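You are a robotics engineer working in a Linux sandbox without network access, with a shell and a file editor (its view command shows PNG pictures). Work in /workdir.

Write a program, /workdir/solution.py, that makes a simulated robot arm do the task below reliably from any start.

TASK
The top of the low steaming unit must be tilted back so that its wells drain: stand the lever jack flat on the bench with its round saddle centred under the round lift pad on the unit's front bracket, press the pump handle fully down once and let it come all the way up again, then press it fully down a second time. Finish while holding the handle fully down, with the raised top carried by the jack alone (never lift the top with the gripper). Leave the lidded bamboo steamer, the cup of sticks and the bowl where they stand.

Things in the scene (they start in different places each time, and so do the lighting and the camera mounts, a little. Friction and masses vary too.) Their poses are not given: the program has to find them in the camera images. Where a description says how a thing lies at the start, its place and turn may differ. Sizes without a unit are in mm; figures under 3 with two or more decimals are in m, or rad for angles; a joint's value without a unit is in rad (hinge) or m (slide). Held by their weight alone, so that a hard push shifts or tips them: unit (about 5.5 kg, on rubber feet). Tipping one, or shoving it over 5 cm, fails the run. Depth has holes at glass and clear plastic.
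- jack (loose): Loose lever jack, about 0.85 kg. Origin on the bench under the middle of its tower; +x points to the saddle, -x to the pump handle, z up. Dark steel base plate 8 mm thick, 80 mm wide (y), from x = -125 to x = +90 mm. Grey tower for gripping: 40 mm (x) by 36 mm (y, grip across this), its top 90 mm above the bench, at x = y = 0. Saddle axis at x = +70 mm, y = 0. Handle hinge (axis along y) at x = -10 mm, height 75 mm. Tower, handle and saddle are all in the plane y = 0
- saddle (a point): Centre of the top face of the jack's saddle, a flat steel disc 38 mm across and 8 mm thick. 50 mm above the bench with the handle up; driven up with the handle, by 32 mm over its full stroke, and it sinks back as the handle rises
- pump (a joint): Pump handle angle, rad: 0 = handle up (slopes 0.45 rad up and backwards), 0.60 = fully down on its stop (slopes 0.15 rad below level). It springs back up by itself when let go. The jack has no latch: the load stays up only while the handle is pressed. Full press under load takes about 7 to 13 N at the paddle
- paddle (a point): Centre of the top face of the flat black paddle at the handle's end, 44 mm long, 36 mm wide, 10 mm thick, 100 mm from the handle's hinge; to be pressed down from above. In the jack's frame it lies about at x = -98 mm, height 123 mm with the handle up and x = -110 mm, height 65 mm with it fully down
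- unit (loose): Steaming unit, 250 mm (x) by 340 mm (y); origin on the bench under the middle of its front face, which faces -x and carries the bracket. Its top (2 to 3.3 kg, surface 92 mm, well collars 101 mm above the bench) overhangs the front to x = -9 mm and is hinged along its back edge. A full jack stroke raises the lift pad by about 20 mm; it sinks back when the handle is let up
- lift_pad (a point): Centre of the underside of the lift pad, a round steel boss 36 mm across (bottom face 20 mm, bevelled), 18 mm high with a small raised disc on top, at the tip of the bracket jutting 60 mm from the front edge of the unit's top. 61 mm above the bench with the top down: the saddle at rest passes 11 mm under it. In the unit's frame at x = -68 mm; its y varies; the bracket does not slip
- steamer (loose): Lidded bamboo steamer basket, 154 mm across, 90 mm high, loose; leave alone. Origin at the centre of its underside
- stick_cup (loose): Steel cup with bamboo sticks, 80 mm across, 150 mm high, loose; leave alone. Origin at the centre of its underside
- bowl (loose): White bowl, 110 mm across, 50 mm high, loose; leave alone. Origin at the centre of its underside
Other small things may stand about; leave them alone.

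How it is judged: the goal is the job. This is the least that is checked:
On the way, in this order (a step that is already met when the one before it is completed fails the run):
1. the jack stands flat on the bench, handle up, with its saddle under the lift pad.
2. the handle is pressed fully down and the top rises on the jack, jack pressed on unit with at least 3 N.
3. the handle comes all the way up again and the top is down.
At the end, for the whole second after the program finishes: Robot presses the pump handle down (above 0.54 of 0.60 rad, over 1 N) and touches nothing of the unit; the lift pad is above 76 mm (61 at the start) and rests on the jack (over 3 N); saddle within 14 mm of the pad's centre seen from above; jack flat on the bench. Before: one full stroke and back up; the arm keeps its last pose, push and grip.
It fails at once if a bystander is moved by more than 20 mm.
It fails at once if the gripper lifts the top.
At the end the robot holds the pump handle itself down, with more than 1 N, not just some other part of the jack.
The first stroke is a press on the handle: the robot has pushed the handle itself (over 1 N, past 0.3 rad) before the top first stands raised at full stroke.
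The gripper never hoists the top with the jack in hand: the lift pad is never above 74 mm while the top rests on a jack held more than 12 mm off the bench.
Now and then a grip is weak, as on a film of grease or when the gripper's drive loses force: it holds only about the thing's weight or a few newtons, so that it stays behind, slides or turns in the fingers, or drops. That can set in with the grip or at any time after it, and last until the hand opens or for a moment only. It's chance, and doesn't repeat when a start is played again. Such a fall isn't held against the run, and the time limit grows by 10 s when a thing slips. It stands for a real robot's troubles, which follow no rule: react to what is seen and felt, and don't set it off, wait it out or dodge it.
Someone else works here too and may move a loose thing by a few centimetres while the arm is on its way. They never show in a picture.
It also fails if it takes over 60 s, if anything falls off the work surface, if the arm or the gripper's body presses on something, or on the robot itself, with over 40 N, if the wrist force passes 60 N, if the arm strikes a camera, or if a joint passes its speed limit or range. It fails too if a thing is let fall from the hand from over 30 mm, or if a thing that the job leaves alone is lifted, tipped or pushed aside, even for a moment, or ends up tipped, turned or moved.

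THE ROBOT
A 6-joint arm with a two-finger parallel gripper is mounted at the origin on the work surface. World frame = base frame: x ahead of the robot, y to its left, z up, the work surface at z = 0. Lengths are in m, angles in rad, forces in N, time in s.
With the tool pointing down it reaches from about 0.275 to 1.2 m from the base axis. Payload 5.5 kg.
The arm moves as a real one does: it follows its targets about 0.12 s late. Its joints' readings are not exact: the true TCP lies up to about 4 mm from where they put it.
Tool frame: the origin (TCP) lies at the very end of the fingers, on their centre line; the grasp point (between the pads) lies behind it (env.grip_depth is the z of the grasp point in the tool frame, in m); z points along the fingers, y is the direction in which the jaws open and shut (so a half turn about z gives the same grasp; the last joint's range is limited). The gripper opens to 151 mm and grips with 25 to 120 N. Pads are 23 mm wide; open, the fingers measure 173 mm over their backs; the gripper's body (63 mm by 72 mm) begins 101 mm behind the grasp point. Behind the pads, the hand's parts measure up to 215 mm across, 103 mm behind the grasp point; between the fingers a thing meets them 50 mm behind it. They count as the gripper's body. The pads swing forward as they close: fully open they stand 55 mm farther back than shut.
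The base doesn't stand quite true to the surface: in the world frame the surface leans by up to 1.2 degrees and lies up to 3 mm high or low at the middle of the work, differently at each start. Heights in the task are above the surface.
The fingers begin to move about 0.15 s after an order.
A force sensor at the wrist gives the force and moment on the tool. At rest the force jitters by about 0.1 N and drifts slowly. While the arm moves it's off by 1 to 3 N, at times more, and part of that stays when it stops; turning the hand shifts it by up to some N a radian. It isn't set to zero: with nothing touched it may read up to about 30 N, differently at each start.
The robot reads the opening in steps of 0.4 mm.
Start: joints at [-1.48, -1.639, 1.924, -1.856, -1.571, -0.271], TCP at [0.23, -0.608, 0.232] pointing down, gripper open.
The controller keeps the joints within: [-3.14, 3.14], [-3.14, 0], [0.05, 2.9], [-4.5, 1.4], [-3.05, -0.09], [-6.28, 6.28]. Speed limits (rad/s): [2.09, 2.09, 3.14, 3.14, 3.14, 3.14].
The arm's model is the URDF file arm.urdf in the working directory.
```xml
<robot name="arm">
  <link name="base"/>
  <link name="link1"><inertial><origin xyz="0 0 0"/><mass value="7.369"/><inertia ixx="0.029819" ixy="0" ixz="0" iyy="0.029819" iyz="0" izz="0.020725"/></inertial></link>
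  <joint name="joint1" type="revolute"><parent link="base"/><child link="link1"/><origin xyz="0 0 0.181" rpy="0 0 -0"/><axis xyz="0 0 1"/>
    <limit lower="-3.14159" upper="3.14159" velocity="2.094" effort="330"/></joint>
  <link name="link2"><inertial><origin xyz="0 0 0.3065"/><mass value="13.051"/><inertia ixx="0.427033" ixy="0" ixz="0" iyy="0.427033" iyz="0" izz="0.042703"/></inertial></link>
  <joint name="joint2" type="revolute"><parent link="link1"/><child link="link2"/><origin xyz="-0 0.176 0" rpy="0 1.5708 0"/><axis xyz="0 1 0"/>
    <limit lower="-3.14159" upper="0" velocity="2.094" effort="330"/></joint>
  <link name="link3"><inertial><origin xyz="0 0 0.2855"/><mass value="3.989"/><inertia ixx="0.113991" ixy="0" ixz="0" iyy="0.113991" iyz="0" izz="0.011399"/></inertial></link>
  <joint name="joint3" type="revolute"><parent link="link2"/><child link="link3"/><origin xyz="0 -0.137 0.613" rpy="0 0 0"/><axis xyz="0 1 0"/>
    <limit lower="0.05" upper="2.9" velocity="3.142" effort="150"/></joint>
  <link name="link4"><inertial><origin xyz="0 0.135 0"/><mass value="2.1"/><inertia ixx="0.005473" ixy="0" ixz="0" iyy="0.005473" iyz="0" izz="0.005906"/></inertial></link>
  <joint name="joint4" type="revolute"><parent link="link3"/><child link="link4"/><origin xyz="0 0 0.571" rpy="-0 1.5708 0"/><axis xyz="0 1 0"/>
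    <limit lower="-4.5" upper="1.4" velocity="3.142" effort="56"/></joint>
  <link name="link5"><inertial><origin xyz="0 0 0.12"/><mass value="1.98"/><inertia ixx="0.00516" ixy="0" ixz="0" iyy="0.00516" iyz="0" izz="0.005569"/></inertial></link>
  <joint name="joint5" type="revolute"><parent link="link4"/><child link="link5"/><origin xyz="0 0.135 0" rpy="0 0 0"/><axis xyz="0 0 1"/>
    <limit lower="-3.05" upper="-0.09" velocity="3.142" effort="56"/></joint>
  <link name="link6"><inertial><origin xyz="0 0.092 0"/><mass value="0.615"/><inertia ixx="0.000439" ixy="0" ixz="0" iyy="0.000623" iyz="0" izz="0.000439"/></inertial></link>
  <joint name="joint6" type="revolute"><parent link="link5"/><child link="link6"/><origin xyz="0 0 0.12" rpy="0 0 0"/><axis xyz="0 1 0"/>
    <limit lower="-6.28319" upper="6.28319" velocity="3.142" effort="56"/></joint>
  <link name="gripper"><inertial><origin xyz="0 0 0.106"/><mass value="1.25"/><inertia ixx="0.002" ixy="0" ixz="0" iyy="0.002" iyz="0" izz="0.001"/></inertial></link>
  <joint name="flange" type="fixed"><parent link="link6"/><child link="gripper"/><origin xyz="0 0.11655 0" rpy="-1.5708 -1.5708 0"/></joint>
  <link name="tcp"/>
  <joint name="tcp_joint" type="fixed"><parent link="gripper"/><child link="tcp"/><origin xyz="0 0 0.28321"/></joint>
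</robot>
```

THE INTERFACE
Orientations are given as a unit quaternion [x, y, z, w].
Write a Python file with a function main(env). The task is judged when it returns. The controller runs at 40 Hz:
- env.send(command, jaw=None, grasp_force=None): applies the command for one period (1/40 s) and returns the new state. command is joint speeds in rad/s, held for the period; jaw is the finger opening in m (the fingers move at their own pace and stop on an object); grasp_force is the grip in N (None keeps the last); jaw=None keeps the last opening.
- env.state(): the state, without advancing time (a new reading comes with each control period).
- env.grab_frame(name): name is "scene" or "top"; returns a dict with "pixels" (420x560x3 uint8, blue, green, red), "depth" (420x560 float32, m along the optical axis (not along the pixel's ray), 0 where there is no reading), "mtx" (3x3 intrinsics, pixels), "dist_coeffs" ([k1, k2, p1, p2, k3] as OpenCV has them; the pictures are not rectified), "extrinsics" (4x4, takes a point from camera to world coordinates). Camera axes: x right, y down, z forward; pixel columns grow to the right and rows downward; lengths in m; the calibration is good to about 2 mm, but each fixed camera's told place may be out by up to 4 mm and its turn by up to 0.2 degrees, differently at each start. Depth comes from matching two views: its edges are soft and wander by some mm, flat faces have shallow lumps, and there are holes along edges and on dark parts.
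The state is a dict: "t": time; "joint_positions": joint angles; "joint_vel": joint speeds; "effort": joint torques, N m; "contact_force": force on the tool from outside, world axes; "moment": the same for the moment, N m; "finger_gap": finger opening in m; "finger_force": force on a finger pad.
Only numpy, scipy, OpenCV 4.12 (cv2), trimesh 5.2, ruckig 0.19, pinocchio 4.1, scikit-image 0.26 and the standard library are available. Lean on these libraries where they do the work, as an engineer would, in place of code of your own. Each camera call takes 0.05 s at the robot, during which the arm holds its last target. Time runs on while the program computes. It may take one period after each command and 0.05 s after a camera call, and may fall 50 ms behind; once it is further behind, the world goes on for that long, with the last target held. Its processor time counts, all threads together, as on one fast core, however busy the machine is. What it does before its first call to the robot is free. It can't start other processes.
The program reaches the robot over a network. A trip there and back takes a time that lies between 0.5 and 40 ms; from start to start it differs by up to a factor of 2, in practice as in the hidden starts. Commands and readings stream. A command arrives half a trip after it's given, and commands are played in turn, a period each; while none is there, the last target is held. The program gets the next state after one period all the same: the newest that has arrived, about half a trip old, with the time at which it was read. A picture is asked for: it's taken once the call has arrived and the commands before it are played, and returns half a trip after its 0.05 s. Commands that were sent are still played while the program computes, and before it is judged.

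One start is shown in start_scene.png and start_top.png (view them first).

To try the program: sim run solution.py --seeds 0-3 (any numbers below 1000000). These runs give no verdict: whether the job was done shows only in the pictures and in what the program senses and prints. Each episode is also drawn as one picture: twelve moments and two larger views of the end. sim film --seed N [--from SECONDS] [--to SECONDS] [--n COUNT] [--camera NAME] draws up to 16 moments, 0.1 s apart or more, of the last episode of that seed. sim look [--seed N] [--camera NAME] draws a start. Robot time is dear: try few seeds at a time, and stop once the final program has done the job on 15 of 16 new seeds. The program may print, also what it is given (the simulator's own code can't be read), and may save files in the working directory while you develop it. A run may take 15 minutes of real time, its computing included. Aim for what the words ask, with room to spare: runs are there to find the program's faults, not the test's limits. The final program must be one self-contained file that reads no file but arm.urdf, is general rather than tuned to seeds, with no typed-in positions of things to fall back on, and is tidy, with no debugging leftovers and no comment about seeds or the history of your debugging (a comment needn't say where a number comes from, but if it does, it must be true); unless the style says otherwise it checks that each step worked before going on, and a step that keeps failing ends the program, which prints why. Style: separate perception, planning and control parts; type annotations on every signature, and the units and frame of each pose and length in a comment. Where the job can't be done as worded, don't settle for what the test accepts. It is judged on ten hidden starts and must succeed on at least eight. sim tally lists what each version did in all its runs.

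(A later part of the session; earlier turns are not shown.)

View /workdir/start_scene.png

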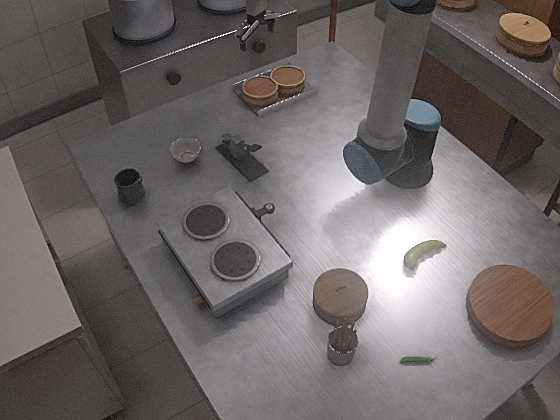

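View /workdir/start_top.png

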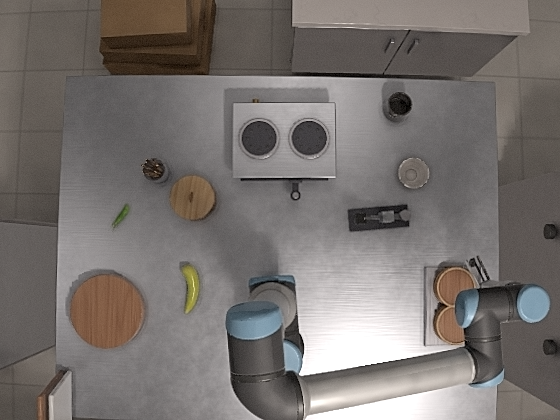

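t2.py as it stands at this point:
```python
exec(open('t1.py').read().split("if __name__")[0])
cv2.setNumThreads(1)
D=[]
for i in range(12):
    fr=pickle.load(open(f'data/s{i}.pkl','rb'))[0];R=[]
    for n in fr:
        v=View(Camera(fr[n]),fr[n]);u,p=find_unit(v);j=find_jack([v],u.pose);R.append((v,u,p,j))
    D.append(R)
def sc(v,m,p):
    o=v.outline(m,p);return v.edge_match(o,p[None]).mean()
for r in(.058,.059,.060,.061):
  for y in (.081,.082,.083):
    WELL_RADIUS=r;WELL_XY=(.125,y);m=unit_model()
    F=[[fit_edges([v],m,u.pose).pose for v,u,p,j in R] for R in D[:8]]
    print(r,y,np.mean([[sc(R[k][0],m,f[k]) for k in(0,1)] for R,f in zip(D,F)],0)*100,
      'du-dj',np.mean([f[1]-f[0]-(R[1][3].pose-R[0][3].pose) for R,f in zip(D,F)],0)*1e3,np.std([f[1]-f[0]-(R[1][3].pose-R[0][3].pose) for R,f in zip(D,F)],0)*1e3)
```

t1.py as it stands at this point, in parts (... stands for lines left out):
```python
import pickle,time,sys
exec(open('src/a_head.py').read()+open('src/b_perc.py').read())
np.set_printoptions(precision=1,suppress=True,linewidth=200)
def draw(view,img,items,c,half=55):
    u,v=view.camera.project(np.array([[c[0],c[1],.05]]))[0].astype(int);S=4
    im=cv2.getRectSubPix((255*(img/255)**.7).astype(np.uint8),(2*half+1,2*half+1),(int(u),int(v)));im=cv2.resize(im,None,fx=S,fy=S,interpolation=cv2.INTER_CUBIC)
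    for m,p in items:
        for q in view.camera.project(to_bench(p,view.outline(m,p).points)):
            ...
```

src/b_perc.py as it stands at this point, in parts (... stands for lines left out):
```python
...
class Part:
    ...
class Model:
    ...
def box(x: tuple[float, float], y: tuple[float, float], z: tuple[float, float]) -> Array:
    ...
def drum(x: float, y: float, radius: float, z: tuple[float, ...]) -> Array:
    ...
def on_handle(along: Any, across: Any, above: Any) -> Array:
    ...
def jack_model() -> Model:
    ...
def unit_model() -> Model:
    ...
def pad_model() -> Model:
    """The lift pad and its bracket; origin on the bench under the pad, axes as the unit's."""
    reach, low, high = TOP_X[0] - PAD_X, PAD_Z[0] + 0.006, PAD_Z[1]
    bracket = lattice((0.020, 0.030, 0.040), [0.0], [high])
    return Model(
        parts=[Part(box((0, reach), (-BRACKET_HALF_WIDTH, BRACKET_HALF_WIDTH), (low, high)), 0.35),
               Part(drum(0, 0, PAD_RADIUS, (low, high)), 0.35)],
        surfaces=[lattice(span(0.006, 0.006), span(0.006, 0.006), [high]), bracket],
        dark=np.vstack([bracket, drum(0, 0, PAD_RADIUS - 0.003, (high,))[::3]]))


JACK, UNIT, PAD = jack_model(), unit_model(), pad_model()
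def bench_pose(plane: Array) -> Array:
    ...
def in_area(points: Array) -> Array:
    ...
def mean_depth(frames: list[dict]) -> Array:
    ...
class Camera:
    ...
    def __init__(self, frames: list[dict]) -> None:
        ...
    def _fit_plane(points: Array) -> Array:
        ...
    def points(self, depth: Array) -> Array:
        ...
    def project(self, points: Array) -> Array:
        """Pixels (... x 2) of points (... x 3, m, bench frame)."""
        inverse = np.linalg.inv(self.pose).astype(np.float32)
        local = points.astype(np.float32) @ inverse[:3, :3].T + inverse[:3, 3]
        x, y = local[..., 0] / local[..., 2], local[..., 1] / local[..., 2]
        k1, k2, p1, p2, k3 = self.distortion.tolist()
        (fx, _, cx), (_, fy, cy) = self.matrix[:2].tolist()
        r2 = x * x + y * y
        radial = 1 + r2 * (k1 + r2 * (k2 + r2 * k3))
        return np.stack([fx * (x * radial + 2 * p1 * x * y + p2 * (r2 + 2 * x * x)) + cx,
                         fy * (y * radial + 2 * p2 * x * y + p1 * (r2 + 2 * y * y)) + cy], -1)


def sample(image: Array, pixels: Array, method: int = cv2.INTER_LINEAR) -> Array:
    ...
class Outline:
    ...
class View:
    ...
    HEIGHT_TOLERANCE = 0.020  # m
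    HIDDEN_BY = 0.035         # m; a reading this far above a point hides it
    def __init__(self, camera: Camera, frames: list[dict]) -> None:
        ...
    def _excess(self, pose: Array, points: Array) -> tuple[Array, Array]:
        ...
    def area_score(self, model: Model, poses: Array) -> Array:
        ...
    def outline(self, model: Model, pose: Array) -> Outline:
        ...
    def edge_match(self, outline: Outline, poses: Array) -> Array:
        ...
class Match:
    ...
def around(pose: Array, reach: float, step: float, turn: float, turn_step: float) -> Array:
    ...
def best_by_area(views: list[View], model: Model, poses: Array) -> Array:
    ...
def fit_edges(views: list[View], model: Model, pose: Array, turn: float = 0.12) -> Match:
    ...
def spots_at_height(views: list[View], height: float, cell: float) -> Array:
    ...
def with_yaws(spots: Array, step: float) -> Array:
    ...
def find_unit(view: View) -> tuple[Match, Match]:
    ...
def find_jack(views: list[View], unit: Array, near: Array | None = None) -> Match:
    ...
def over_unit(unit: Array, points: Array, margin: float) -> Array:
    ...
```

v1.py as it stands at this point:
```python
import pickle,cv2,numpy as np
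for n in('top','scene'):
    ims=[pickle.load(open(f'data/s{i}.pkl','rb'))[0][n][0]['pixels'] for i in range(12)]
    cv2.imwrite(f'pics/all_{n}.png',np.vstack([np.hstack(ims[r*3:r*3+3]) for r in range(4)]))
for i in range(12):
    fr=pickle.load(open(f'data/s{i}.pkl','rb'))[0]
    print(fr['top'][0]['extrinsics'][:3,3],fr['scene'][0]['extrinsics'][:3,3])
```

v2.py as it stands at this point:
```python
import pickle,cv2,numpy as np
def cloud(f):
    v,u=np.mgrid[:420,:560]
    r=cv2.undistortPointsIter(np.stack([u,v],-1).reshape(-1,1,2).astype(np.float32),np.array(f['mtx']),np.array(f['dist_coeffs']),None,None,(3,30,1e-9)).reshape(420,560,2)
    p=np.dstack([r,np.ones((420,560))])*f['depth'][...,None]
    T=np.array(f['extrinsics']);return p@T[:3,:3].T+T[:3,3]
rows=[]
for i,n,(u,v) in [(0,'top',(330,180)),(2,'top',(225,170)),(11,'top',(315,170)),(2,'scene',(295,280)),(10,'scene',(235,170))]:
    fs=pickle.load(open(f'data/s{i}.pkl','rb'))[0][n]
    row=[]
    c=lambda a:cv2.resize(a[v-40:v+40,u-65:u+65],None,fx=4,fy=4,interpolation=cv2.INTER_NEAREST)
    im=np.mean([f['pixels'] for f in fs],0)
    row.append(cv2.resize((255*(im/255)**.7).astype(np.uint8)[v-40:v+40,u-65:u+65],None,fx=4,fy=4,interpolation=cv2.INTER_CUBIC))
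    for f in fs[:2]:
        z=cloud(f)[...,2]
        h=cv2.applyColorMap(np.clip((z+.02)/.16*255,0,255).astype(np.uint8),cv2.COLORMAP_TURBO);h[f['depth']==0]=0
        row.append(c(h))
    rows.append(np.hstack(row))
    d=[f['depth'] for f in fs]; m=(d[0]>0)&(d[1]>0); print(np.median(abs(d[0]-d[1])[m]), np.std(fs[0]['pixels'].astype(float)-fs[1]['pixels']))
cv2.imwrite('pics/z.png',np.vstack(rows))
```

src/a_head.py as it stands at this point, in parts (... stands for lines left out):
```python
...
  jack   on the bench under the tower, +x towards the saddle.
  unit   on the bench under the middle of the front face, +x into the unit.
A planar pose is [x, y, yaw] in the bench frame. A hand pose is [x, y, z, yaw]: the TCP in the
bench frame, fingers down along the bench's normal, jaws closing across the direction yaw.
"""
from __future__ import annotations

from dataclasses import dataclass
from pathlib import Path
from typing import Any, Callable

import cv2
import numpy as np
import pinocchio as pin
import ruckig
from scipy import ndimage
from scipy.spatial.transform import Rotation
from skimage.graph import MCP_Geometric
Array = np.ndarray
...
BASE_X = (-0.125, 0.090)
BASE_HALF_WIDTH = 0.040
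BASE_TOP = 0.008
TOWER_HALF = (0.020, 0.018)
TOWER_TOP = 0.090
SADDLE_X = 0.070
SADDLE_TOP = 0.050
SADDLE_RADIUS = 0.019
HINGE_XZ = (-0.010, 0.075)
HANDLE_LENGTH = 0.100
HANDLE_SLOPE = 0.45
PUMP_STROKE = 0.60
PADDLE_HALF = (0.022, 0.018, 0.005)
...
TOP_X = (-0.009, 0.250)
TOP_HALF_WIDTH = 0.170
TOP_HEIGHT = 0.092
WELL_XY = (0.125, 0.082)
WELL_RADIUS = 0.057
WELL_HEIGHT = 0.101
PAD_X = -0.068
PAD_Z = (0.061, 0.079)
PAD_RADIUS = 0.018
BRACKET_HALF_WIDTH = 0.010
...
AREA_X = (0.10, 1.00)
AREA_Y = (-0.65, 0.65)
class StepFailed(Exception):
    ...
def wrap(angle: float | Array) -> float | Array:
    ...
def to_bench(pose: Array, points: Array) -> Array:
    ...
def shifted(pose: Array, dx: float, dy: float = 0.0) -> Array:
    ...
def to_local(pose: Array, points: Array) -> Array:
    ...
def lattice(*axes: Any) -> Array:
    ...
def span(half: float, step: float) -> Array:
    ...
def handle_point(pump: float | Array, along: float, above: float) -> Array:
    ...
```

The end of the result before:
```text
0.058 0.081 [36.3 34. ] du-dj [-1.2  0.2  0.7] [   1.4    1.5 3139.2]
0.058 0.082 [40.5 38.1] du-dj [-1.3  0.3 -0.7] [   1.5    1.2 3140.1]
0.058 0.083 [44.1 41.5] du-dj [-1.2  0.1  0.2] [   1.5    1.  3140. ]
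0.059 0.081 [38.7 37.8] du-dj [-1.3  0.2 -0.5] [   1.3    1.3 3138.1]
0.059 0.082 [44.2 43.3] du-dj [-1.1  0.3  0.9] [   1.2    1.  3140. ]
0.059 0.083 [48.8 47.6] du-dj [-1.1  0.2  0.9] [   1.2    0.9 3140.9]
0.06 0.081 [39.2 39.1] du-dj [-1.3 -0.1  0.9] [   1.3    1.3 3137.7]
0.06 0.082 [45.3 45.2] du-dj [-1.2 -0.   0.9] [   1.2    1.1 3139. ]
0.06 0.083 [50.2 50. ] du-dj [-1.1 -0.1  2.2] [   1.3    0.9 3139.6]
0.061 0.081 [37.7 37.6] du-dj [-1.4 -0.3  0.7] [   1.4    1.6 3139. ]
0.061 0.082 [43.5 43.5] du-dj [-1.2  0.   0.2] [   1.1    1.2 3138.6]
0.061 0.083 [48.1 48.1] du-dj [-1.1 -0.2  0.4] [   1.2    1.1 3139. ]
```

```bash
cd /workdir; sed -i '/^for r in(.058/,$d' t2.py; cat >> t2.py <<'E'
def w3(d): d=np.array(d); d[...,2]=wrap(d[...,2]); return d*1e3
for r,y,h in[(.060,.084,.101),(.060,.085,.101),(.060,.086,.101),(.0595,.085,.101),(.060,.085,.099),(.060,.085,.103)]:
    WELL_RADIUS=r;WELL_XY=(.125,y);WELL_HEIGHT=h;m=unit_model()
    F=[[fit_edges([v],m,u.pose).pose for v,u,p,j in R] for R in D]
    d=w3([f[1]-f[0]-(R[1][3].pose-R[0][3].pose) for R,f in zip(D,F)])
    pl=np.array([[to_local(f[k],R[k][2].pose[:2]) for k in(0,1)] for R,f in zip(D,F)])*1e3
    print(r,y,h,np.mean([[sc(R[k][0],m,f[k]) for k in(0,1)] for R,f in zip(D,F)],0)*100,'du-dj',d.mean(0),d.std(0),'padx',pl[...,0].mean(0),pl[...,0].std(0),'dpady',(pl[:,1,1]-pl[:,0,1]).mean(),(pl[:,1,1]-pl[:,0,1]).std())
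E
python3 t2.py
```

```text
0.06 0.084 0.101 [54.1 53.4] du-dj [-0.9 -0.3 -0.3] [1.1 0.7 6.8] padx [-67.5 -69.3] [0.5 1.1] dpady -1.0712726268325292 0.5836695923365122
0.06 0.085 0.101 [55.3 54.3] du-dj [-0.9 -0.3 -1.1] [1.1 0.8 7. ] padx [-67.5 -69.3] [0.5 1. ] dpady -1.1557200481999006 0.6830008797534527
0.06 0.086 0.101 [54.5 53.2] du-dj [-1.  -0.6 -0.7] [1.1 0.6 7.8] padx [-67.6 -69.2] [0.5 1. ] dpady -0.8096055887596473 0.7324971437650137
0.0595 0.085 0.101 [55.  53.7] du-dj [-0.9 -0.2 -1.4] [1.1 0.8 6.8] padx [-67.6 -69.3] [0.5 1.1] dpady -1.1981437159126391 0.5442495645553198
0.06 0.085 0.099 [55.3 54.3] du-dj [-1.9 -1.7 -0.9] [1.1 0.8 6.9] padx [-68.  -68.9] [0.4 0.9] dpady 0.3724689020381537 0.8747535477680775
0.06 0.085 0.103 [55.3 54.3] du-dj [-0.   1.  -0.6] [1.1 0.7 7.5] padx [-67.1 -69.6] [0.5 1.2] dpady -2.4692620457509835 0.9091216965038404
```

```bash
cd /workdir; sed -i 's/^WELL_XY = .*/WELL_XY = (0.125, 0.085)/; s/^WELL_RADIUS = .*/WELL_RADIUS = 0.060/' src/a_head.py
python3 - <<'E'
p='src/b_perc.py';s=open(p).read()
s=s.replace('''        inverse = np.linalg.inv(self.pose).astype(np.float32)
        local = points.astype(np.float32) @ inverse[:3, :3].T + inverse[:3, 3]
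''','''        local = cv2.transform(points.astype(np.float32).reshape(1, -1, 3),
                              np.linalg.inv(self.pose)[:3]).reshape(points.shape)
''')
s=s.replace("reach, low, high = TOP_X[0] - PAD_X, PAD_Z[0] + 0.006, PAD_Z[1]","reach, low, high = 0.045, PAD_Z[0] + 0.006, PAD_Z[1]")
s+='''def over_jack(jack: Array, points: Array, margin: float) -> Array:
    """Which bench points (N x 2, m) lie within margin (m) of the plate of the jack at a planar pose."""
    x, y = to_local(jack, points).T
    return (x > BASE_X[0] - margin) & (x < BASE_X[1] + margin) & (np.abs(y) < BASE_HALF_WIDTH + margin)


def over_bracket(pad: Array, points: Array, margin: float) -> Array:
    """Which bench points (N x 2, m) lie within margin (m) of the bracket, given the pad's planar pose."""
    x, y = to_local(pad, points).T
    return (x > -PAD_RADIUS - margin) & (x < -PAD_X) & (np.abs(y) < PAD_RADIUS + margin)


class Scene:
    """What the cameras have shown: the bench, the jack, the unit and the things around them."""

    CELL = 0.005         # m, of the obstacle map
    LOWEST_THING = 0.018  # m; lower readings cannot be told from the bench
    TALLEST_THING = 0.17  # m; higher readings are the arm
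    MIN_SUPPORT = 0.55
    MIN_SEEN = 30

    def __init__(self, env: Any) -> None:
        self.env = env
        frames = self._grab(4)
        self.cameras = {name: Camera(shots) for name, shots in frames.items()}
        # bench frame in the world, 4 x 4, m
        self.bench = bench_pose(np.mean([camera.plane for camera in self.cameras.values()], 0))
        top, side = self._views(frames)
        unit, pad = find_unit(top)
        self._require(unit, "unit")
        self._require(pad, "lift pad")
        self.pad_y = float(to_local(unit.pose, pad.pose[:2])[1])  # m, unit frame
        # Each camera is off by some mm: meet halfway between where the two see the unit.
        from_side = fit_edges([side], UNIT, fit_edges([side], UNIT, unit.pose).pose)
        self._require(from_side, "unit")
        gap = shifted(from_side.pose, WELL_XY[0])[:2] - shifted(unit.pose, WELL_XY[0])[:2]
        top.camera.pose[:2, 3] += gap / 2
        side.camera.pose[:2, 3] -= gap / 2
        self.views = self._views(frames)
        self.unit = fit_edges(self.views, UNIT, unit.pose).pose  # planar pose
        self.jack = self._require(find_jack(self.views, self.unit), "jack")  # planar pose
        self.cells = lattice(np.arange(*AREA_X, self.CELL), np.arange(*AREA_Y, self.CELL))  # m, bench
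        self.clutter = np.zeros((len(np.arange(*AREA_X, self.CELL)),
                                 len(np.arange(*AREA_Y, self.CELL))), bool)
        self._map_clutter()

    @property
    def pad(self) -> Array:
        """Planar pose of the lift pad, with the unit's yaw."""
        return shifted(self.unit, PAD_X, self.pad_y)

    @property
    def miss(self) -> float:
        """Distance (m) between the saddle and the lift pad, seen from above."""
        return float(np.linalg.norm(shifted(self.jack, SADDLE_X)[:2] - self.pad[:2]))

    def _grab(self, count: int) -> dict[str, list[dict]]:
        return {name: [self.env.grab_frame(name) for _ in range(count)] for name in ("top", "scene")}

    def _views(self, frames: dict[str, list[dict]]) -> list[View]:
        return [View(self.cameras[name], shots) for name, shots in frames.items()]

    def _good(self, match: Match) -> bool:
        return match.support >= self.MIN_SUPPORT and match.seen >= self.MIN_SEEN

    def _require(self, match: Match, name: str) -> Array:
        """The planar pose of a match, if it can be trusted."""
        if not self._good(match):
            raise StepFailed(f"cannot make out the {name} "
                             f"({match.support:.0%} of {match.seen} outline points fit)")
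        return match.pose

    def look(self, jack_guess: Array | None = None) -> None:
        """Find the unit and the jack anew. The guess is a planar pose; by default the last one seen."""
        self.views = self._views(self._grab(2))
        unit = fit_edges(self.views, UNIT, self.unit, turn=0.03)
        if unit.support < 0.8:
            guess = best_by_area(self.views, UNIT, around(self.unit, 0.07, 0.007, 0.3, 0.05))
            unit = fit_edges(self.views, UNIT, guess)
        self.unit = self._require(unit, "unit")
        jack = find_jack(self.views, self.unit, self.jack if jack_guess is None else jack_guess)
        if not self._good(jack):
            jack = find_jack(self.views, self.unit)
        self.jack = self._require(jack, "jack")
        self._map_clutter()

    def _map_clutter(self) -> None:
        """Note where other things stand, in the cells that the top camera sees past the arm."""
        view = self.views[0]
        arm = cv2.dilate((view.height > self.TALLEST_THING).astype(np.uint8), np.ones((13, 13)))
        points = view.points[in_area(view.points) & (arm == 0)]
        index = np.round((points[:, :2] - self.cells[0]) / self.CELL).astype(int)
        flat = np.ravel_multi_index(index.T, self.clutter.shape, mode="clip")
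        seen, raised = (cv2.blur(np.bincount(flat, weights, self.clutter.size).astype(np.float32)
                                 .reshape(self.clutter.shape), (3, 3))
                        for weights in (None, points[:, 2] > self.LOWEST_THING))
        self.clutter = np.where(seen > 0.3, raised > 0.4 * seen, self.clutter)
        known = (over_jack(self.jack, self.cells, 0.015) | over_unit(self.unit, self.cells, 0.02)
                 | over_bracket(self.pad, self.cells, 0.02))
        self.clutter &= ~known.reshape(self.clutter.shape)

    def front_height(self) -> float:
        """Height (m) of the front of the unit's top over its nominal one, in the latest pictures."""
        points = lattice(np.arange(0.012, 0.05, 0.004), span(0.14, 0.004), [TOP_HEIGHT])
        excess = np.array([view.excess(self.unit[None], points)[1][0] for view in self.views])
        medians = [np.median(e[np.abs(e) < 0.04]) for e in excess if (np.abs(e) < 0.04).mean() > 0.3]
        if not medians:
            raise StepFailed("the unit's top is hidden")
        return float(np.mean(medians))

    def top_rise(self, rest: float) -> float:
        """How far (m) the front of the top stands above its height at rest (m), in new pictures."""
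        self.views = self._views(self._grab(1))
        return self.front_height() - rest

    def paddle_support(self) -> float:
        """Share of the raised paddle's outline that lies on an edge in the latest pictures."""
        matches = []
        for view in self.views:
            outline = view.outline(JACK, self.jack)
            paddle = outline.points[:, 2] > TOWER_TOP + 0.005
            matches.append(view.edge_match(outline, self.jack[None])[0][paddle])
        match = np.concatenate(matches)
        return float((match > 0.08).sum() / max(len(match), 1))


'''
s=s.replace('_excess(','excess(')
open(p,'w').write(s)
E
cat > src/c_plan.py <<'E'
# ---------------------------------------------------------------------------------------------
# Planning
# ---------------------------------------------------------------------------------------------

STANDOFF = 0.075      # m, saddle to pad where the jack waits before it slides in
MIN_REACH = 0.33      # m, of the TCP from the base axis
BASE_KEEP_OUT = 0.16  # m, round the robot's base axis
JACK_SWING = 0.13     # m that the jack's far corner moves for each rad of yaw
FINGERTIP_HALF = 0.0115  # m, along the tool's x


def hand_at(pose: Array, z: float) -> Array:
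    """The hand pose at height z (m) over a planar pose."""
    return np.array([pose[0], pose[1], z, pose[2]])


class FreeSpace:
    """How far the jack, moved just above the bench, stays from everything else."""

    COMFORT = 0.06  # m; more clearance than this is not worth a detour
    RIM = np.vstack([lattice(np.linspace(*BASE_X, 10), (-BASE_HALF_WIDTH, BASE_HALF_WIDTH)),
                     lattice(BASE_X, (-0.014, 0.014))])  # m, jack frame

    def __init__(self, scene: Scene, with_bracket: bool) -> None:
        cells = scene.cells
        blocked = over_unit(scene.unit, cells, 0.003) | (np.hypot(*cells.T) < BASE_KEEP_OUT)
        if with_bracket:
            blocked |= over_bracket(scene.pad, cells, 0.0)
        blocked = blocked.reshape(scene.clutter.shape) | scene.clutter
        blocked[[0, -1]] = blocked[:, [0, -1]] = True
        depth = ndimage.distance_transform_edt(~blocked) - ndimage.distance_transform_edt(blocked)
        self.distance = (depth * scene.CELL).astype(np.float32)  # m, negative inside things
        self.origin, self.cell = cells[0].astype(np.float32), scene.CELL

    def clearance(self, poses: Array) -> Array:
        """Clearance (m) of the jack at each planar pose (N x 3)."""
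        index = (to_bench(poses.astype(np.float32), self.RIM) - self.origin) / self.cell
        return sample(self.distance, np.ascontiguousarray(index[..., ::-1])).min(1)


def docked_pose(scene: Scene) -> Array:
    """The jack's planar pose under the pad: square to the unit, unless a slant leaves more room."""
    space = FreeSpace(scene, with_bracket=False)

    def merit(pose: Array) -> float:
        lane = np.array([shifted(pose, -back) for back in np.linspace(0, STANDOFF, 4)])
        return min(space.clearance(lane).min(), 0.04) - 0.02 * abs(pose[2] - scene.pad[2])

    return max((shifted(scene.pad + [0, 0, slant], -SADDLE_X) for slant in span(0.5, 0.1)), key=merit)


def in_lane(jack: Array, dock: Array) -> bool:
    """Whether the jack can slide straight from its planar pose to the docked one."""
    x, y = to_local(dock, jack[:2])
    return -STANDOFF - 0.05 < x < 0.05 and abs(y) < 0.06 and abs(wrap(jack[2] - dock[2])) < 0.6


def plan_carry(scene: Scene, goal: Array) -> Array:
    """Planar poses (N x 3) that take the jack to a planar pose round everything on the bench."""
    space, start = FreeSpace(scene, with_bracket=True), scene.jack
    goal = np.append(goal[:2], start[2] + wrap(goal[2] - start[2]))
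    step = np.array([1, 1, 1 / JACK_SWING]) * 0.0125
    margin = np.array([0.15, 0.12, 0.5])
    first = np.floor((np.minimum(goal - start, 0) - margin) / step)
    last = np.ceil((np.maximum(goal - start, 0) + margin) / step)
    poses = start + lattice(*(np.arange(a, b + 1) for a, b in zip(first, last))) * step
    clearance = space.clearance(poses)
    cost = 1 + 12 * (np.maximum(space.COMFORT - clearance, 0) / space.COMFORT) ** 2
    cost += 200 * ((clearance < 0.005) | (np.hypot(*poses[:, :2].T) < MIN_REACH))
    search = MCP_Geometric(cost.reshape((last - first + 1).astype(int)))
    end = tuple(np.round((goal - start) / step - first).astype(int))
    search.find_costs([tuple(-first.astype(int))], [end])
    corners = start + (np.array(search.traceback(end)) + first) * step
    corners[-1] = goal
    dense = np.repeat(np.vstack([[start] * 5, corners, [goal] * 5]), 4, 0)
    path = ndimage.gaussian_filter1d(dense, 6, axis=0, mode="nearest", truncate=3)
    clearance = space.clearance(path)
    if clearance.min() < min(clearance[0], 0.008) - 0.004:
        raise StepFailed("no clear way for the jack to the lift pad")
    return path


def transit_path(start: Array, goal: Array) -> Array:
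    """Hand poses (N x 4) on an arc round the robot's base from one hand pose to another."""
    ends = [[np.hypot(*pose[:2]), np.arctan2(pose[1], pose[0]), *pose[2:]] for pose in (start, goal)]
    radius, bearing, z, yaw = np.linspace(*ends, 200).T
    return np.column_stack([radius * np.cos(bearing), radius * np.sin(bearing), z, yaw])


def press_path(jack: Array, hand_yaw: float) -> Array:
    """Hand poses (N x 4) that keep the shut fingertips on the paddle from handle up to fully down."""
    pump = np.linspace(0, PUMP_STROKE, 60)
    x, z = handle_point(pump, HANDLE_LENGTH, PADDLE_HALF[2]).T
    # The flat tips meet the sloping paddle with one edge.
    z = z + FINGERTIP_HALF * np.abs(np.tan(HANDLE_SLOPE - pump))
    points = to_bench(jack, np.column_stack([x, np.zeros_like(x), z]))
    return np.column_stack([points, np.full(len(points), hand_yaw)])


E
cat > src/d_ctrl.py <<'E'
# ---------------------------------------------------------------------------------------------
# Control
# ---------------------------------------------------------------------------------------------

PERIOD = 1 / 40  # s


class Kinematics:
    """Conversions between joint angles (rad) and hand poses in the bench frame."""

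    def __init__(self) -> None:
        urdf = Path("arm.urdf")
        self.model = pin.buildModelFromUrdf(str(urdf))
        self.data = self.model.createData()
        self.tcp = self.model.getFrameId("tcp")
        self.bench = pin.SE3.Identity()  # the bench frame in the world, m

    def forward(self, joints: Array) -> Array:
        """The hand pose for joint angles (rad)."""
        pin.framesForwardKinematics(self.model, self.data, joints)
        tool = self.bench.actInv(self.data.oMf[self.tcp])
        return np.append(tool.translation, np.arctan2(tool.rotation[1, 0], tool.rotation[0, 0]))

    def inverse(self, hand: Array, joints: Array) -> Array:
        """The joint angles (rad) for a hand pose, starting from nearby ones."""
        cos, sin = np.cos(hand[3]), np.sin(hand[3])
        goal = self.bench * pin.SE3(np.array([[cos, sin, 0], [sin, -cos, 0], [0, 0, -1.0]]), hand[:3])
        for _ in range(20):
            pin.framesForwardKinematics(self.model, self.data, joints)
            error = pin.log6(self.data.oMf[self.tcp].actInv(goal)).vector
            if np.abs(error).max() < 1e-6:
                if np.any((joints < self.model.lowerPositionLimit + 0.05)
                          | (joints > self.model.upperPositionLimit - 0.05)):
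                    break
                return joints
            jacobian = pin.computeFrameJacobian(self.model, self.data, joints, self.tcp)
            joints = joints + np.linalg.solve(jacobian, error)
        raise StepFailed(f"the hand pose {np.round(hand, 3)} is out of reach")


class Arm:
    """Moves the hand along paths in the bench frame and feels what it meets."""

    YAW_LENGTH = 0.2  # m of path that one rad of yaw counts for

    def __init__(self, env: Any, kinematics: Kinematics) -> None:
        self.env, self.kinematics = env, kinematics
        self.state = env.state()
        self.joints = np.array(self.state["joint_positions"], float)  # commanded, rad
        self.hand = kinematics.forward(self.joints)                   # commanded hand pose
        self.forces = deque([np.array(self.state["contact_force"])], maxlen=20)  # N, world axes
        self.jaw: float | None = None
        self.grip_force: float | None = None
        # Stand the hand square to the bench.
        for joints in np.linspace(self.joints, kinematics.inverse(self.hand, self.joints), 8):
            self._send(joints)

    def _send(self, joints: Array) -> None:
        """Command one period of motion towards the joint angles (rad)."""
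        speeds = (joints - self.joints) / PERIOD
        speeds /= max(1.0, np.abs(speeds / (0.85 * self.kinematics.model.velocityLimit)).max())
        self.state = self.env.send(speeds, jaw=self.jaw, grasp_force=self.grip_force)
        self.joints = self.joints + speeds * PERIOD
        self.forces.append(np.array(self.state["contact_force"]))

    def step(self, hand: Array) -> None:
        """Command one period of motion to a nearby hand pose."""
        self.hand = hand
        self._send(self.kinematics.inverse(hand, self.joints))

    def wait(self, seconds: float) -> None:
        for _ in range(round(seconds / PERIOD)):
            self.step(self.hand)

    @property
    def gap(self) -> float:
        """Opening of the fingers, m."""
        return float(self.state["finger_gap"])

    @property
    def height(self) -> float:
        """Height (m) of the TCP over the bench, from the joints' readings."""
        return float(self.kinematics.forward(np.array(self.state["joint_positions"]))[2])

    def force(self, count: int = 2) -> Array:
        """Mean of the latest wrist force readings, N, world axes, with the sensor's offset in it."""
        return np.mean(list(self.forces)[-count:], 0)

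    def resting_force(self) -> Array:
        """The wrist force (N, world axes) once the arm has come to rest."""
        self.wait(0.3)
        return self.force(4)

    def bump_guard(self, limit: float) -> Callable[[], bool]:
        """A test for the wrist force having changed by `limit` (N), faster than the sensor drifts."""
        level = self.force(4)

        def bumped() -> bool:
            change = self.force() - level
            level[:] += 0.02 * change
            return bool(np.linalg.norm(change) > limit)

        return bumped

    def follow(self, path: Array, speed: float, stop: Callable[[], bool], accel: float = 1.0) -> bool:
        """Go through hand poses (N x 4) at up to `speed` (m/s) and `accel` (m/s^2).

        Brakes and returns False as soon as `stop` says so.
        """
        path = np.vstack([self.hand, path])
        lengths = np.linalg.norm(np.diff(path, axis=0) * [1, 1, 1, self.YAW_LENGTH], axis=1)
        along = np.append(0, np.cumsum(lengths))
        generator, order, out = ruckig.Ruckig(1, PERIOD), ruckig.InputParameter(1), ruckig.OutputParameter(1)
        order.current_position, order.target_position = [0.0], [along[-1]]
        order.max_velocity, order.max_acceleration, order.max_jerk = [speed], [accel], [10 * accel]
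        result, stopped = ruckig.Result.Working, False
        while result == ruckig.Result.Working:
            result = generator.update(order, out)
            out.pass_to_input(order)
            self.step(np.array([np.interp(out.new_position[0], along, column) for column in path.T]))
            if not stopped and stop():
                stopped = True
                order.control_interface = ruckig.ControlInterface.Velocity
                order.max_acceleration, order.max_jerk = [3.0], [100.0]
        return not stopped

    def move(self, path: Array, speed: float, limit: float = 15.0) -> None:
        """Go through hand poses at up to `speed` (m/s); a bump over `limit` (N) is a failure."""
        if not self.follow(path, speed, self.bump_guard(limit)):
            raise StepFailed("the hand met something on its way")

    def at_height(self, z: float) -> Array:
        """The present hand pose at another height (m)."""
        return np.array([*self.hand[:2], z, self.hand[3]])

    def rise_to(self, z: float) -> None:
        """Go straight up to a height (m), unless already there."""
        if z > self.hand[2]:
            self.follow(self.at_height(z), 0.25, lambda: False)

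    def feel_down(self, lowest: float, level: float, speed: float) -> float | None:
        """Sink until the upward wrist force passes `level` (N); the height (m) at which it did.

        Returns None if it has not at the height `lowest` (m).
        """
        late = 0
        while late < 8:
            if self.force()[2] > level:
                touch = self.height
                self.follow(self.at_height(touch), 0.05, lambda: False, accel=3.0)
                return touch
            late += self.hand[2] <= lowest
            self.step(self.at_height(max(self.hand[2] - speed * PERIOD, lowest)))
        return None

    def set_jaw(self, opening: float, force: float | None = None) -> None:
        """Start the fingers towards an opening (m) with a grip force (N)."""
        self.jaw, self.grip_force = opening, force

    def await_jaw(self) -> None:
        """Wait until the fingers have arrived or stopped on something."""
        gaps = deque(maxlen=5)
        for tick in range(round(3.0 / PERIOD)):
            self.wait(PERIOD)
            gaps.append(self.gap)
            if abs(self.gap - self.jaw) < 0.002 or (tick > 14 and np.ptp(gaps) < 0.0005):
                return

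    def nearest_yaw(self, pose: Array, turn: float = 0.0) -> float:
        """The hand yaw (rad) along a planar pose that is quickest to take and leaves the last joint
        room for a further turn (rad)."""
        swing = np.arctan2(pose[1], pose[0]) - np.arctan2(self.hand[1], self.hand[0])
        neutral = self.hand[3] + swing  # the yaw there if the last joint stays as it is
        yaws = neutral + wrap(2 * (pose[2] - neutral)) / 2 + np.pi * np.array([0, -1, 1])
        last = self.joints[5] - (yaws - neutral)
        return float(yaws[np.argmax((np.abs(last) < 5.0) & (np.abs(last - turn) < 5.0))])


E
cat > src/e_task.py <<'E'
# ---------------------------------------------------------------------------------------------
# The job
# ---------------------------------------------------------------------------------------------

class Job:
    """Places the jack and pumps it, checking each step and trying again when one fails."""

    # Heights of the TCP over the bench, m.
    TRAVEL_Z = 0.22
    HOVER_Z = 0.165
    GRIP_Z = 0.045
    # Heights of the jack over the bench, m. It is carried low so that a slip leaves it standing.
    CARRY_LIFT = 0.020
    SKIM_LIFT = 0.004

    OPENING = 0.080     # m
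    GRIP_FORCE = 90.0   # N
    AIM = 0.0025        # m, saddle to pad before the jack is let go
    CENTRED = 0.006     # m, saddle to pad before a stroke
    STOP_PUSH = 7.0     # N more than the load takes: the handle is on its stop
    MIN_RISE = 0.010    # m, at the front of the top; a full stroke gives about 14 mm
    MAX_FAILURES = 6

    def __init__(self, env: Any, kinematics: Kinematics) -> None:
        self.scene = Scene(env)
        kinematics.bench = pin.SE3(self.scene.bench)
        self.arm = Arm(env, kinematics)
        self.holding = False
        self.bench_z = self.GRIP_Z  # m, height of the TCP at which the held jack stands on the bench

    def run(self) -> None:
        strokes = failures = 0
        while True:
            try:
                if failures:
                    self.back_off()
                if self.scene.miss > self.CENTRED:
                    self.place_jack()
                self.hover_over_paddle()
                while True:
                    self.press()
                    if strokes:
                        return
                    self.let_up()
                    strokes = 1
            except StepFailed as failure:
                failures += 1
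                if failures == self.MAX_FAILURES:
                    self.let_go()
                    raise
                print(f"{self.arm.state['t']:.1f} s: {failure}; trying again")

    def go_over(self, pose: Array, turn: float = 0.0) -> None:
        """Bring the hand to hover height over a planar pose, ready for a further turn (rad)."""
        arm = self.arm
        goal = np.array([*pose[:2], self.HOVER_Z, arm.nearest_yaw(pose, turn)])
        if np.linalg.norm(goal[:2] - arm.hand[:2]) > 0.15 or abs(goal[3] - arm.hand[3]) > 0.7:
            arm.rise_to(self.TRAVEL_Z)
            arm.move(transit_path(arm.hand, goal + [0, 0, self.TRAVEL_Z - self.HOVER_Z, 0]), 0.45, 25.0)
        else:
            arm.rise_to(self.HOVER_Z)
        arm.move(goal, 0.25)

    def look(self, jack_guess: Array | None = None) -> None:
        """Look at the scene once the arm has caught up with its commands."""
        self.arm.wait(0.15)
        self.scene.look(jack_guess)

    def let_go(self) -> None:
        """Lower whatever is in the hand onto the bench, and open the fingers."""
        if self.holding:
            arm = self.arm
            if arm.hand[2] > self.bench_z + 0.001:
                arm.feel_down(self.bench_z, arm.resting_force()[2] + 6.0, 0.015)
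            arm.set_jaw(self.OPENING)
            arm.await_jaw()
            self.holding = False

    def back_off(self) -> None:
        """After a failure: let go, lift the hand clear and see how things stand."""
        self.let_go()
        self.arm.rise_to(self.HOVER_Z)
        try:
            self.look()
        except StepFailed:
            self.arm.rise_to(self.TRAVEL_Z)
            aside = self.arm.hand.copy()
            aside[:2] = to_bench(np.array([0, 0, -0.6]), aside[None, :2])[0]
            if aside[0] > AREA_X[0]:
                self.arm.move(transit_path(self.arm.hand, aside), 0.45, 25.0)
            self.look()

    def place_jack(self) -> None:
        """Stand the jack with its saddle under the pad, and let go of it."""
        self.grip_tower()
        dock = docked_pose(self.scene)
        if not in_lane(self.scene.jack, dock):
            self.carry(shifted(dock, -STANDOFF))
        else:
            self.look()
        slant = wrap(dock[2] - self.scene.pad[2])
        for _ in range(3):
            self.skim(shifted(self.scene.pad + [0, 0, slant], -SADDLE_X))
            if self.scene.miss < self.AIM:
                break
        self.let_go()

    def grip_tower(self) -> None:
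        """Close the fingers on the jack's tower, following the jack if it has been moved."""
        arm, scene = self.arm, self.scene
        arm.set_jaw(self.OPENING, self.GRIP_FORCE)
        for _ in range(3):
            aimed = scene.jack
            self.go_over(aimed, wrap(scene.pad[2] - aimed[2]))
            self.look()
            if np.linalg.norm(scene.jack[:2] - aimed[:2]) < 0.01:
                break
        arm.await_jaw()
        aimed = scene.jack
        arm.move(np.array([*aimed[:2], self.HOVER_Z, arm.nearest_yaw(aimed)]), 0.2)
        if not arm.follow(arm.at_height(self.GRIP_Z), 0.12, arm.bump_guard(8.0)):
            raise StepFailed("the fingers met something on the way down to the tower")
        self.look()
        if np.linalg.norm(scene.jack[:2] - aimed[:2]) > 0.007 or abs(wrap(scene.jack[2] - aimed[2])) > 0.1:
            raise StepFailed("the jack is no longer between the fingers")
        self.empty_force = arm.resting_force()[2]
        self.holding, self.bench_z = True, self.GRIP_Z
        arm.set_jaw(0.0, self.GRIP_FORCE)
        arm.await_jaw()
        if self.lost_tower():
            raise StepFailed(f"the fingers closed to {arm.gap * 1000:.0f} mm, not on the tower")

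    def lost_tower(self) -> bool:
        return abs(self.arm.gap - 2 * TOWER_HALF[1]) > 0.004

    def lift(self, height: float) -> None:
        """Lift the jack by `height` (m) and make sure that its weight hangs on the hand."""
        self.arm.move(self.arm.at_height(self.bench_z + height), 0.08, 40.0)
        weight = self.empty_force - self.arm.resting_force()[2]
        if height >= self.CARRY_LIFT and weight < 4.0:
            raise StepFailed(f"the jack did not come up with the hand ({weight:.1f} N)")

    def shift_jack(self, path: Array, speed: float) -> None:
        """Move the lifted jack through planar poses (N x 3), the first being where it is now."""
        arm = self.arm
        grip = to_local(path[0], arm.hand[None, :2])
        hands = np.column_stack([to_bench(path, grip)[:, 0], np.full(len(path), arm.hand[2]),
                                 arm.hand[3] + path[:, 2] - path[0, 2]])
        bumped = arm.bump_guard(12.0)
        start = self.scene.jack
        done = arm.follow(hands, speed, lambda: bumped() or self.lost_tower(), accel=0.5)
        self.scene.jack = path[np.abs(hands - arm.hand).sum(1).argmin()]
        if not done:
            raise StepFailed("the jack slipped from the fingers" if self.lost_tower()
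                             else "the jack met something on its way")

    def set_down(self) -> None:
        """Lower the jack until the bench carries it; it must land at the height it left from."""
        arm = self.arm
        hanging = arm.resting_force()[2]
        if not arm.follow(arm.at_height(min(arm.hand[2], self.bench_z + 0.005)), 0.03,
                          lambda: arm.force()[2] > hanging + 6.0, accel=0.3):
            raise StepFailed("the jack has slid down or turned in the fingers")
        touch = arm.feel_down(self.bench_z - 0.006, hanging + 6.0, 0.008)
        if touch is None:
            raise StepFailed("the jack's weight is no longer on the fingers")
        self.bench_z = touch

    def carry(self, goal: Array) -> None:
        """Carry the jack to a planar pose, stand it there and see where it really is."""
        path = plan_carry(self.scene, goal)
        self.lift(self.CARRY_LIFT)
        self.shift_jack(path, 0.25)
        self.set_down()
        self.look()

    def skim(self, goal: Array) -> None:
        """Move the jack straight to a planar pose, low enough for the saddle to pass under the pad."""
        start = self.scene.jack
        if not in_lane(start, goal):
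            raise StepFailed("the jack is not lined up with the lift pad")
        self.lift(self.SKIM_LIFT)
        self.shift_jack(np.linspace(start, [*goal[:2], start[2] + wrap(goal[2] - start[2])], 20), 0.08)
        self.set_down()
        self.look()

    def hover_over_paddle(self) -> None:
        """Hold the shut fingers over the paddle and check on the jack from there."""
        self.arm.rise_to(self.HOVER_Z)
        self.arm.set_jaw(0.0, 40.0)
        self.go_over(shifted(self.scene.jack, handle_point(0.0, HANDLE_LENGTH, PADDLE_HALF[2])[0]))
        self.arm.await_jaw()
        self.look()

    def press(self) -> None:
        """Press the handle onto its stop, and check that the top has risen."""
        arm, scene = self.arm, self.scene
        if scene.miss > self.CENTRED:
            raise StepFailed(f"the saddle is {scene.miss * 1000:.0f} mm from the middle of the pad")
        self.rest_height = scene.front_height()
        self.stroke = press_path(scene.jack, arm.nearest_yaw(scene.jack))
        stop_z = self.stroke[-1, 2]
        free = arm.resting_force()[2]
        arm.move(self.stroke[0] + [0, 0, 0.012, 0], 0.1)
        if not arm.follow(self.stroke[self.stroke[:, 2] > stop_z + 0.009], 0.05,
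                          lambda: arm.force()[2] > free + 24.0, accel=0.3):
            raise StepFailed("the handle is blocked")
        load = arm.resting_force()[2]
        if load - free < 3.0:
            raise StepFailed("the handle carries no load")
        if arm.feel_down(stop_z - 0.012, load + self.STOP_PUSH, 0.008) is None:
            raise StepFailed("the handle's stop was not felt")
        arm.wait(0.3)
        rise = scene.top_rise(self.rest_height)
        if rise < self.MIN_RISE:
            raise StepFailed(f"the top rose by only {rise * 1000:.0f} mm")

    def let_up(self) -> None:
        """Let the handle come all the way up, and check that it has and that the top is down."""
        arm, scene = self.arm, self.scene
        back = self.stroke[self.stroke[:, 2] > arm.hand[2] + 0.005][::-1]
        arm.follow(np.vstack([back, [*back[-1, :2], self.HOVER_Z, back[-1, 3]]]), 0.07, lambda: False, accel=0.3)
        for _ in range(3):
            self.look()
            if scene.front_height() - self.rest_height < 0.004 and scene.paddle_support() > 0.4:
                return
        raise StepFailed("the handle or the top has not come back")


def main(env: Any) -> None:
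    cv2.setNumThreads(1)
    try:
        Job(env, Kinematics()).run()
        print("done: holding the handle down on the second stroke")
    except StepFailed as failure:
        print(f"giving up: {failure}")
E
sed -i 's/^from dataclasses/from collections import deque\nfrom dataclasses/' src/a_head.py
cat > src/z_dev.py <<'E'


import pickle, time, os
_main = main
def main(env):
    log=[];frames=[];ev=[]
    class W:
        grip_depth=env.grip_depth
        def state(s): return env.state()
        def send(s,c,jaw=None,grasp_force=None):
            st=env.send(c,jaw=jaw,grasp_force=grasp_force);j=J[0] if J else None
            log.append((st,j.arm.hand.copy() if j and hasattr(j,'arm') else np.zeros(4)));return st
        def grab_frame(s,n):
            f=env.grab_frame(n);frames.append((n,env.state()['t'],f));return f
    J=[]
    np.set_printoptions(precision=1,suppress=True,linewidth=200)
    def P(*a): print('%.1f'%env.state()['t'],*a)
    def hook(c,n,after):
        f=getattr(c,n)
        def g(s,*a,**k):
            r=f(s,*a,**k);after(s,r,a);return r
        setattr(c,n,g)
    i0=Job.__init__
    def init(s,*a): J.append(s);i0(s,*a);P('init jack',s.scene.jack*1e3,'pad',s.scene.pad*1e3)
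    Job.__init__=init
    M=[]
    hook(Scene,'_require',lambda s,r,a:M.append('%s %.2f/%d'%(a[1][0],a[0].support,a[0].seen)))
    def lk(s,r,a):
        sc=s.scene;ev.append((len(frames),sc.jack.copy(),sc.unit.copy()))
        P('look',M[-2:],'jack',sc.jack*1e3,'pad',sc.pad*1e3,'miss %.1f'%(sc.miss*1e3),'hand',to_local(sc.jack,s.arm.hand[:2])*1e3,'pdl %.2f'%sc.paddle_support())
    hook(Job,'look',lk)
    hook(Job,'lift',lambda s,r,a:P('lift w=%.1f gap %.1f'%(s.empty_force-s.arm.force(4)[2],s.arm.gap*1e3)))
    hook(Arm,'feel_down',lambda s,r,a:P('feel',None if r is None else round(r*1e3,1)))
    hook(Scene,'top_rise',lambda s,r,a:P('rise %.1f push %.1f'%(r*1e3,J[0].arm.force(4)[2]-getattr(J[0],'free_force',0))))
    try: _main(W())
    finally:
        f='data/r%d.pkl'%(time.time_ns()%10**9)
        P('end',f)
        pickle.dump(dict(log=log,frames=frames,ev=ev,bench=J[0].scene.bench,cams=[c.pose for c in J[0].scene.cameras.values()],clutter=J[0].scene.clutter),open(f,'wb'))
E
cat > build.sh <<'E'
cat src/[a-e]_*.py > solution.py; cat solution.py src/z_dev.py > dev.py
E
sh build.sh
cat > t3.py <<'E'
import pickle,time
from solution import *
cv2.setNumThreads(1)
np.set_printoptions(precision=1,suppress=True,linewidth=200)
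class Env:
    def __init__(s,fr):s.fr=fr;s.k=0
    def grab_frame(s,n):s.k+=1;return s.fr[n][s.k%3]
ims=[]
for i in range(12):
    fr=pickle.load(open(f'data/s{i}.pkl','rb'))[0]
    t=time.process_time();sc=Scene(Env(fr));t1=time.process_time();sc.look();t2=time.process_time()
    d=docked_pose(sc);p=plan_carry(sc,shifted(d,-STANDOFF));t3=time.process_time()
    fs=FreeSpace(sc,True);c=fs.clearance(p)
    print(i,sc.jack*1e3,sc.pad*1e3,'slant',round(d[2]-sc.pad[2],2),'clear',c[0]*1e3,c.min()*1e3,np.round([t1-t,t2-t1,t3-t2],2)*1e3,sc.front_height()*1e3,sc.paddle_support())
    im=cv2.resize(np.dstack([(fs.distance>0).astype(np.uint8)*255]*3),None,fx=2,fy=2,interpolation=0)
    for q in list(p[::16])+[d]:
        r=to_bench(q,np.array([[-.125,-.04],[.09,-.04],[.11,0],[.09,.04],[-.125,.04]]))
        cv2.polylines(im,[((r-sc.cells[0])/.0025)[:,::-1].astype(np.int32)],True,(0,0,255))
    ims.append(im[::-1,::-1])
cv2.imwrite('pics/z.png',np.vstack([np.hstack(ims[k:k+3]) for k in range(0,12,3)]))
E
OMP_NUM_THREADS=1 python3 t3.py
```

View /workdir/pics/z.png

```text
0 [ 545.  -221.3 1311.6] [ 602.4  -83.4 -134.8] slant 0.0 clear 15.816798 15.743898 [2500.  250.  230.] -0.3492849022150024 0.9743589743589743
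1 [  457.9   395.1 -2738.2] [ 628.8   74.4 -183.5] slant 0.0 clear 15.851079 15.851079 [3470.  180.  970.] -0.5413478314876541 0.7741935483870968
2 [ 565.3  353.  1975.2] [ 632.6   77.4 -104.4] slant 0.0 clear 42.620182 38.59375 [1060.  240.  140.] 0.8029026836156861 0.972972972972973
3 [  529.2  -253.3 -1426.2] [ 576.4  -23.7 -256.8] slant 0.0 clear 42.34375 37.27531 [1720.  190.  110.] -0.8313337415456756 0.9047619047619048
4 [ 444.  -325.7  330.2] [579.8 104.8 -38.2] slant 0.0 clear 76.052864 39.736565 [750. 200.  80.] 0.8476694971323029 1.0
5 [ 545.7 -189.3 3067.3] [ 515.6  131.9 6023.3] slant 0.0 clear 15.78125 15.78125 [1370.  210. 2000.] -1.0062435716390594 1.0
6 [ 447.7  264.7 -925. ] [605.  103.7  38.1] slant 0.0 clear 17.25247 17.25247 [1140.  280.   90.] 0.373607680201532 0.9545454545454546
7 [518.3 278.  229.8] [ 578.3  -24.5 -513.5] slant 0.0 clear 57.37926 37.566906 [950. 200.  70.] -0.11517834663390958 0.9166666666666666
8 [ 458.  -262.7 -636.2] [ 579.7    8.  -122.9] slant 0.0 clear 99.1498 37.0927 [970. 250. 100.] 0.3632271587848679 1.0
9 [  467.    391.  -2878.4] [604.3  13.5 125.3] slant 0.0 clear 16.397455 16.397455 [1060.  260.  270.] 0.5058573484420792 0.9642857142857143
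10 [ 482.  -289.3 1019.1] [ 553.2 -109.4   65.5] slant 0.0 clear 16.98366 16.98366 [940. 260.  80.] -0.28435309231281125 1.0
11 [  566.7  -243.  -1743.4] [568.8 -75.8 127.4] slant 0.0 clear 7.5 7.5 [760. 190. 120.] -0.6646940559148773 0.6666666666666666
```

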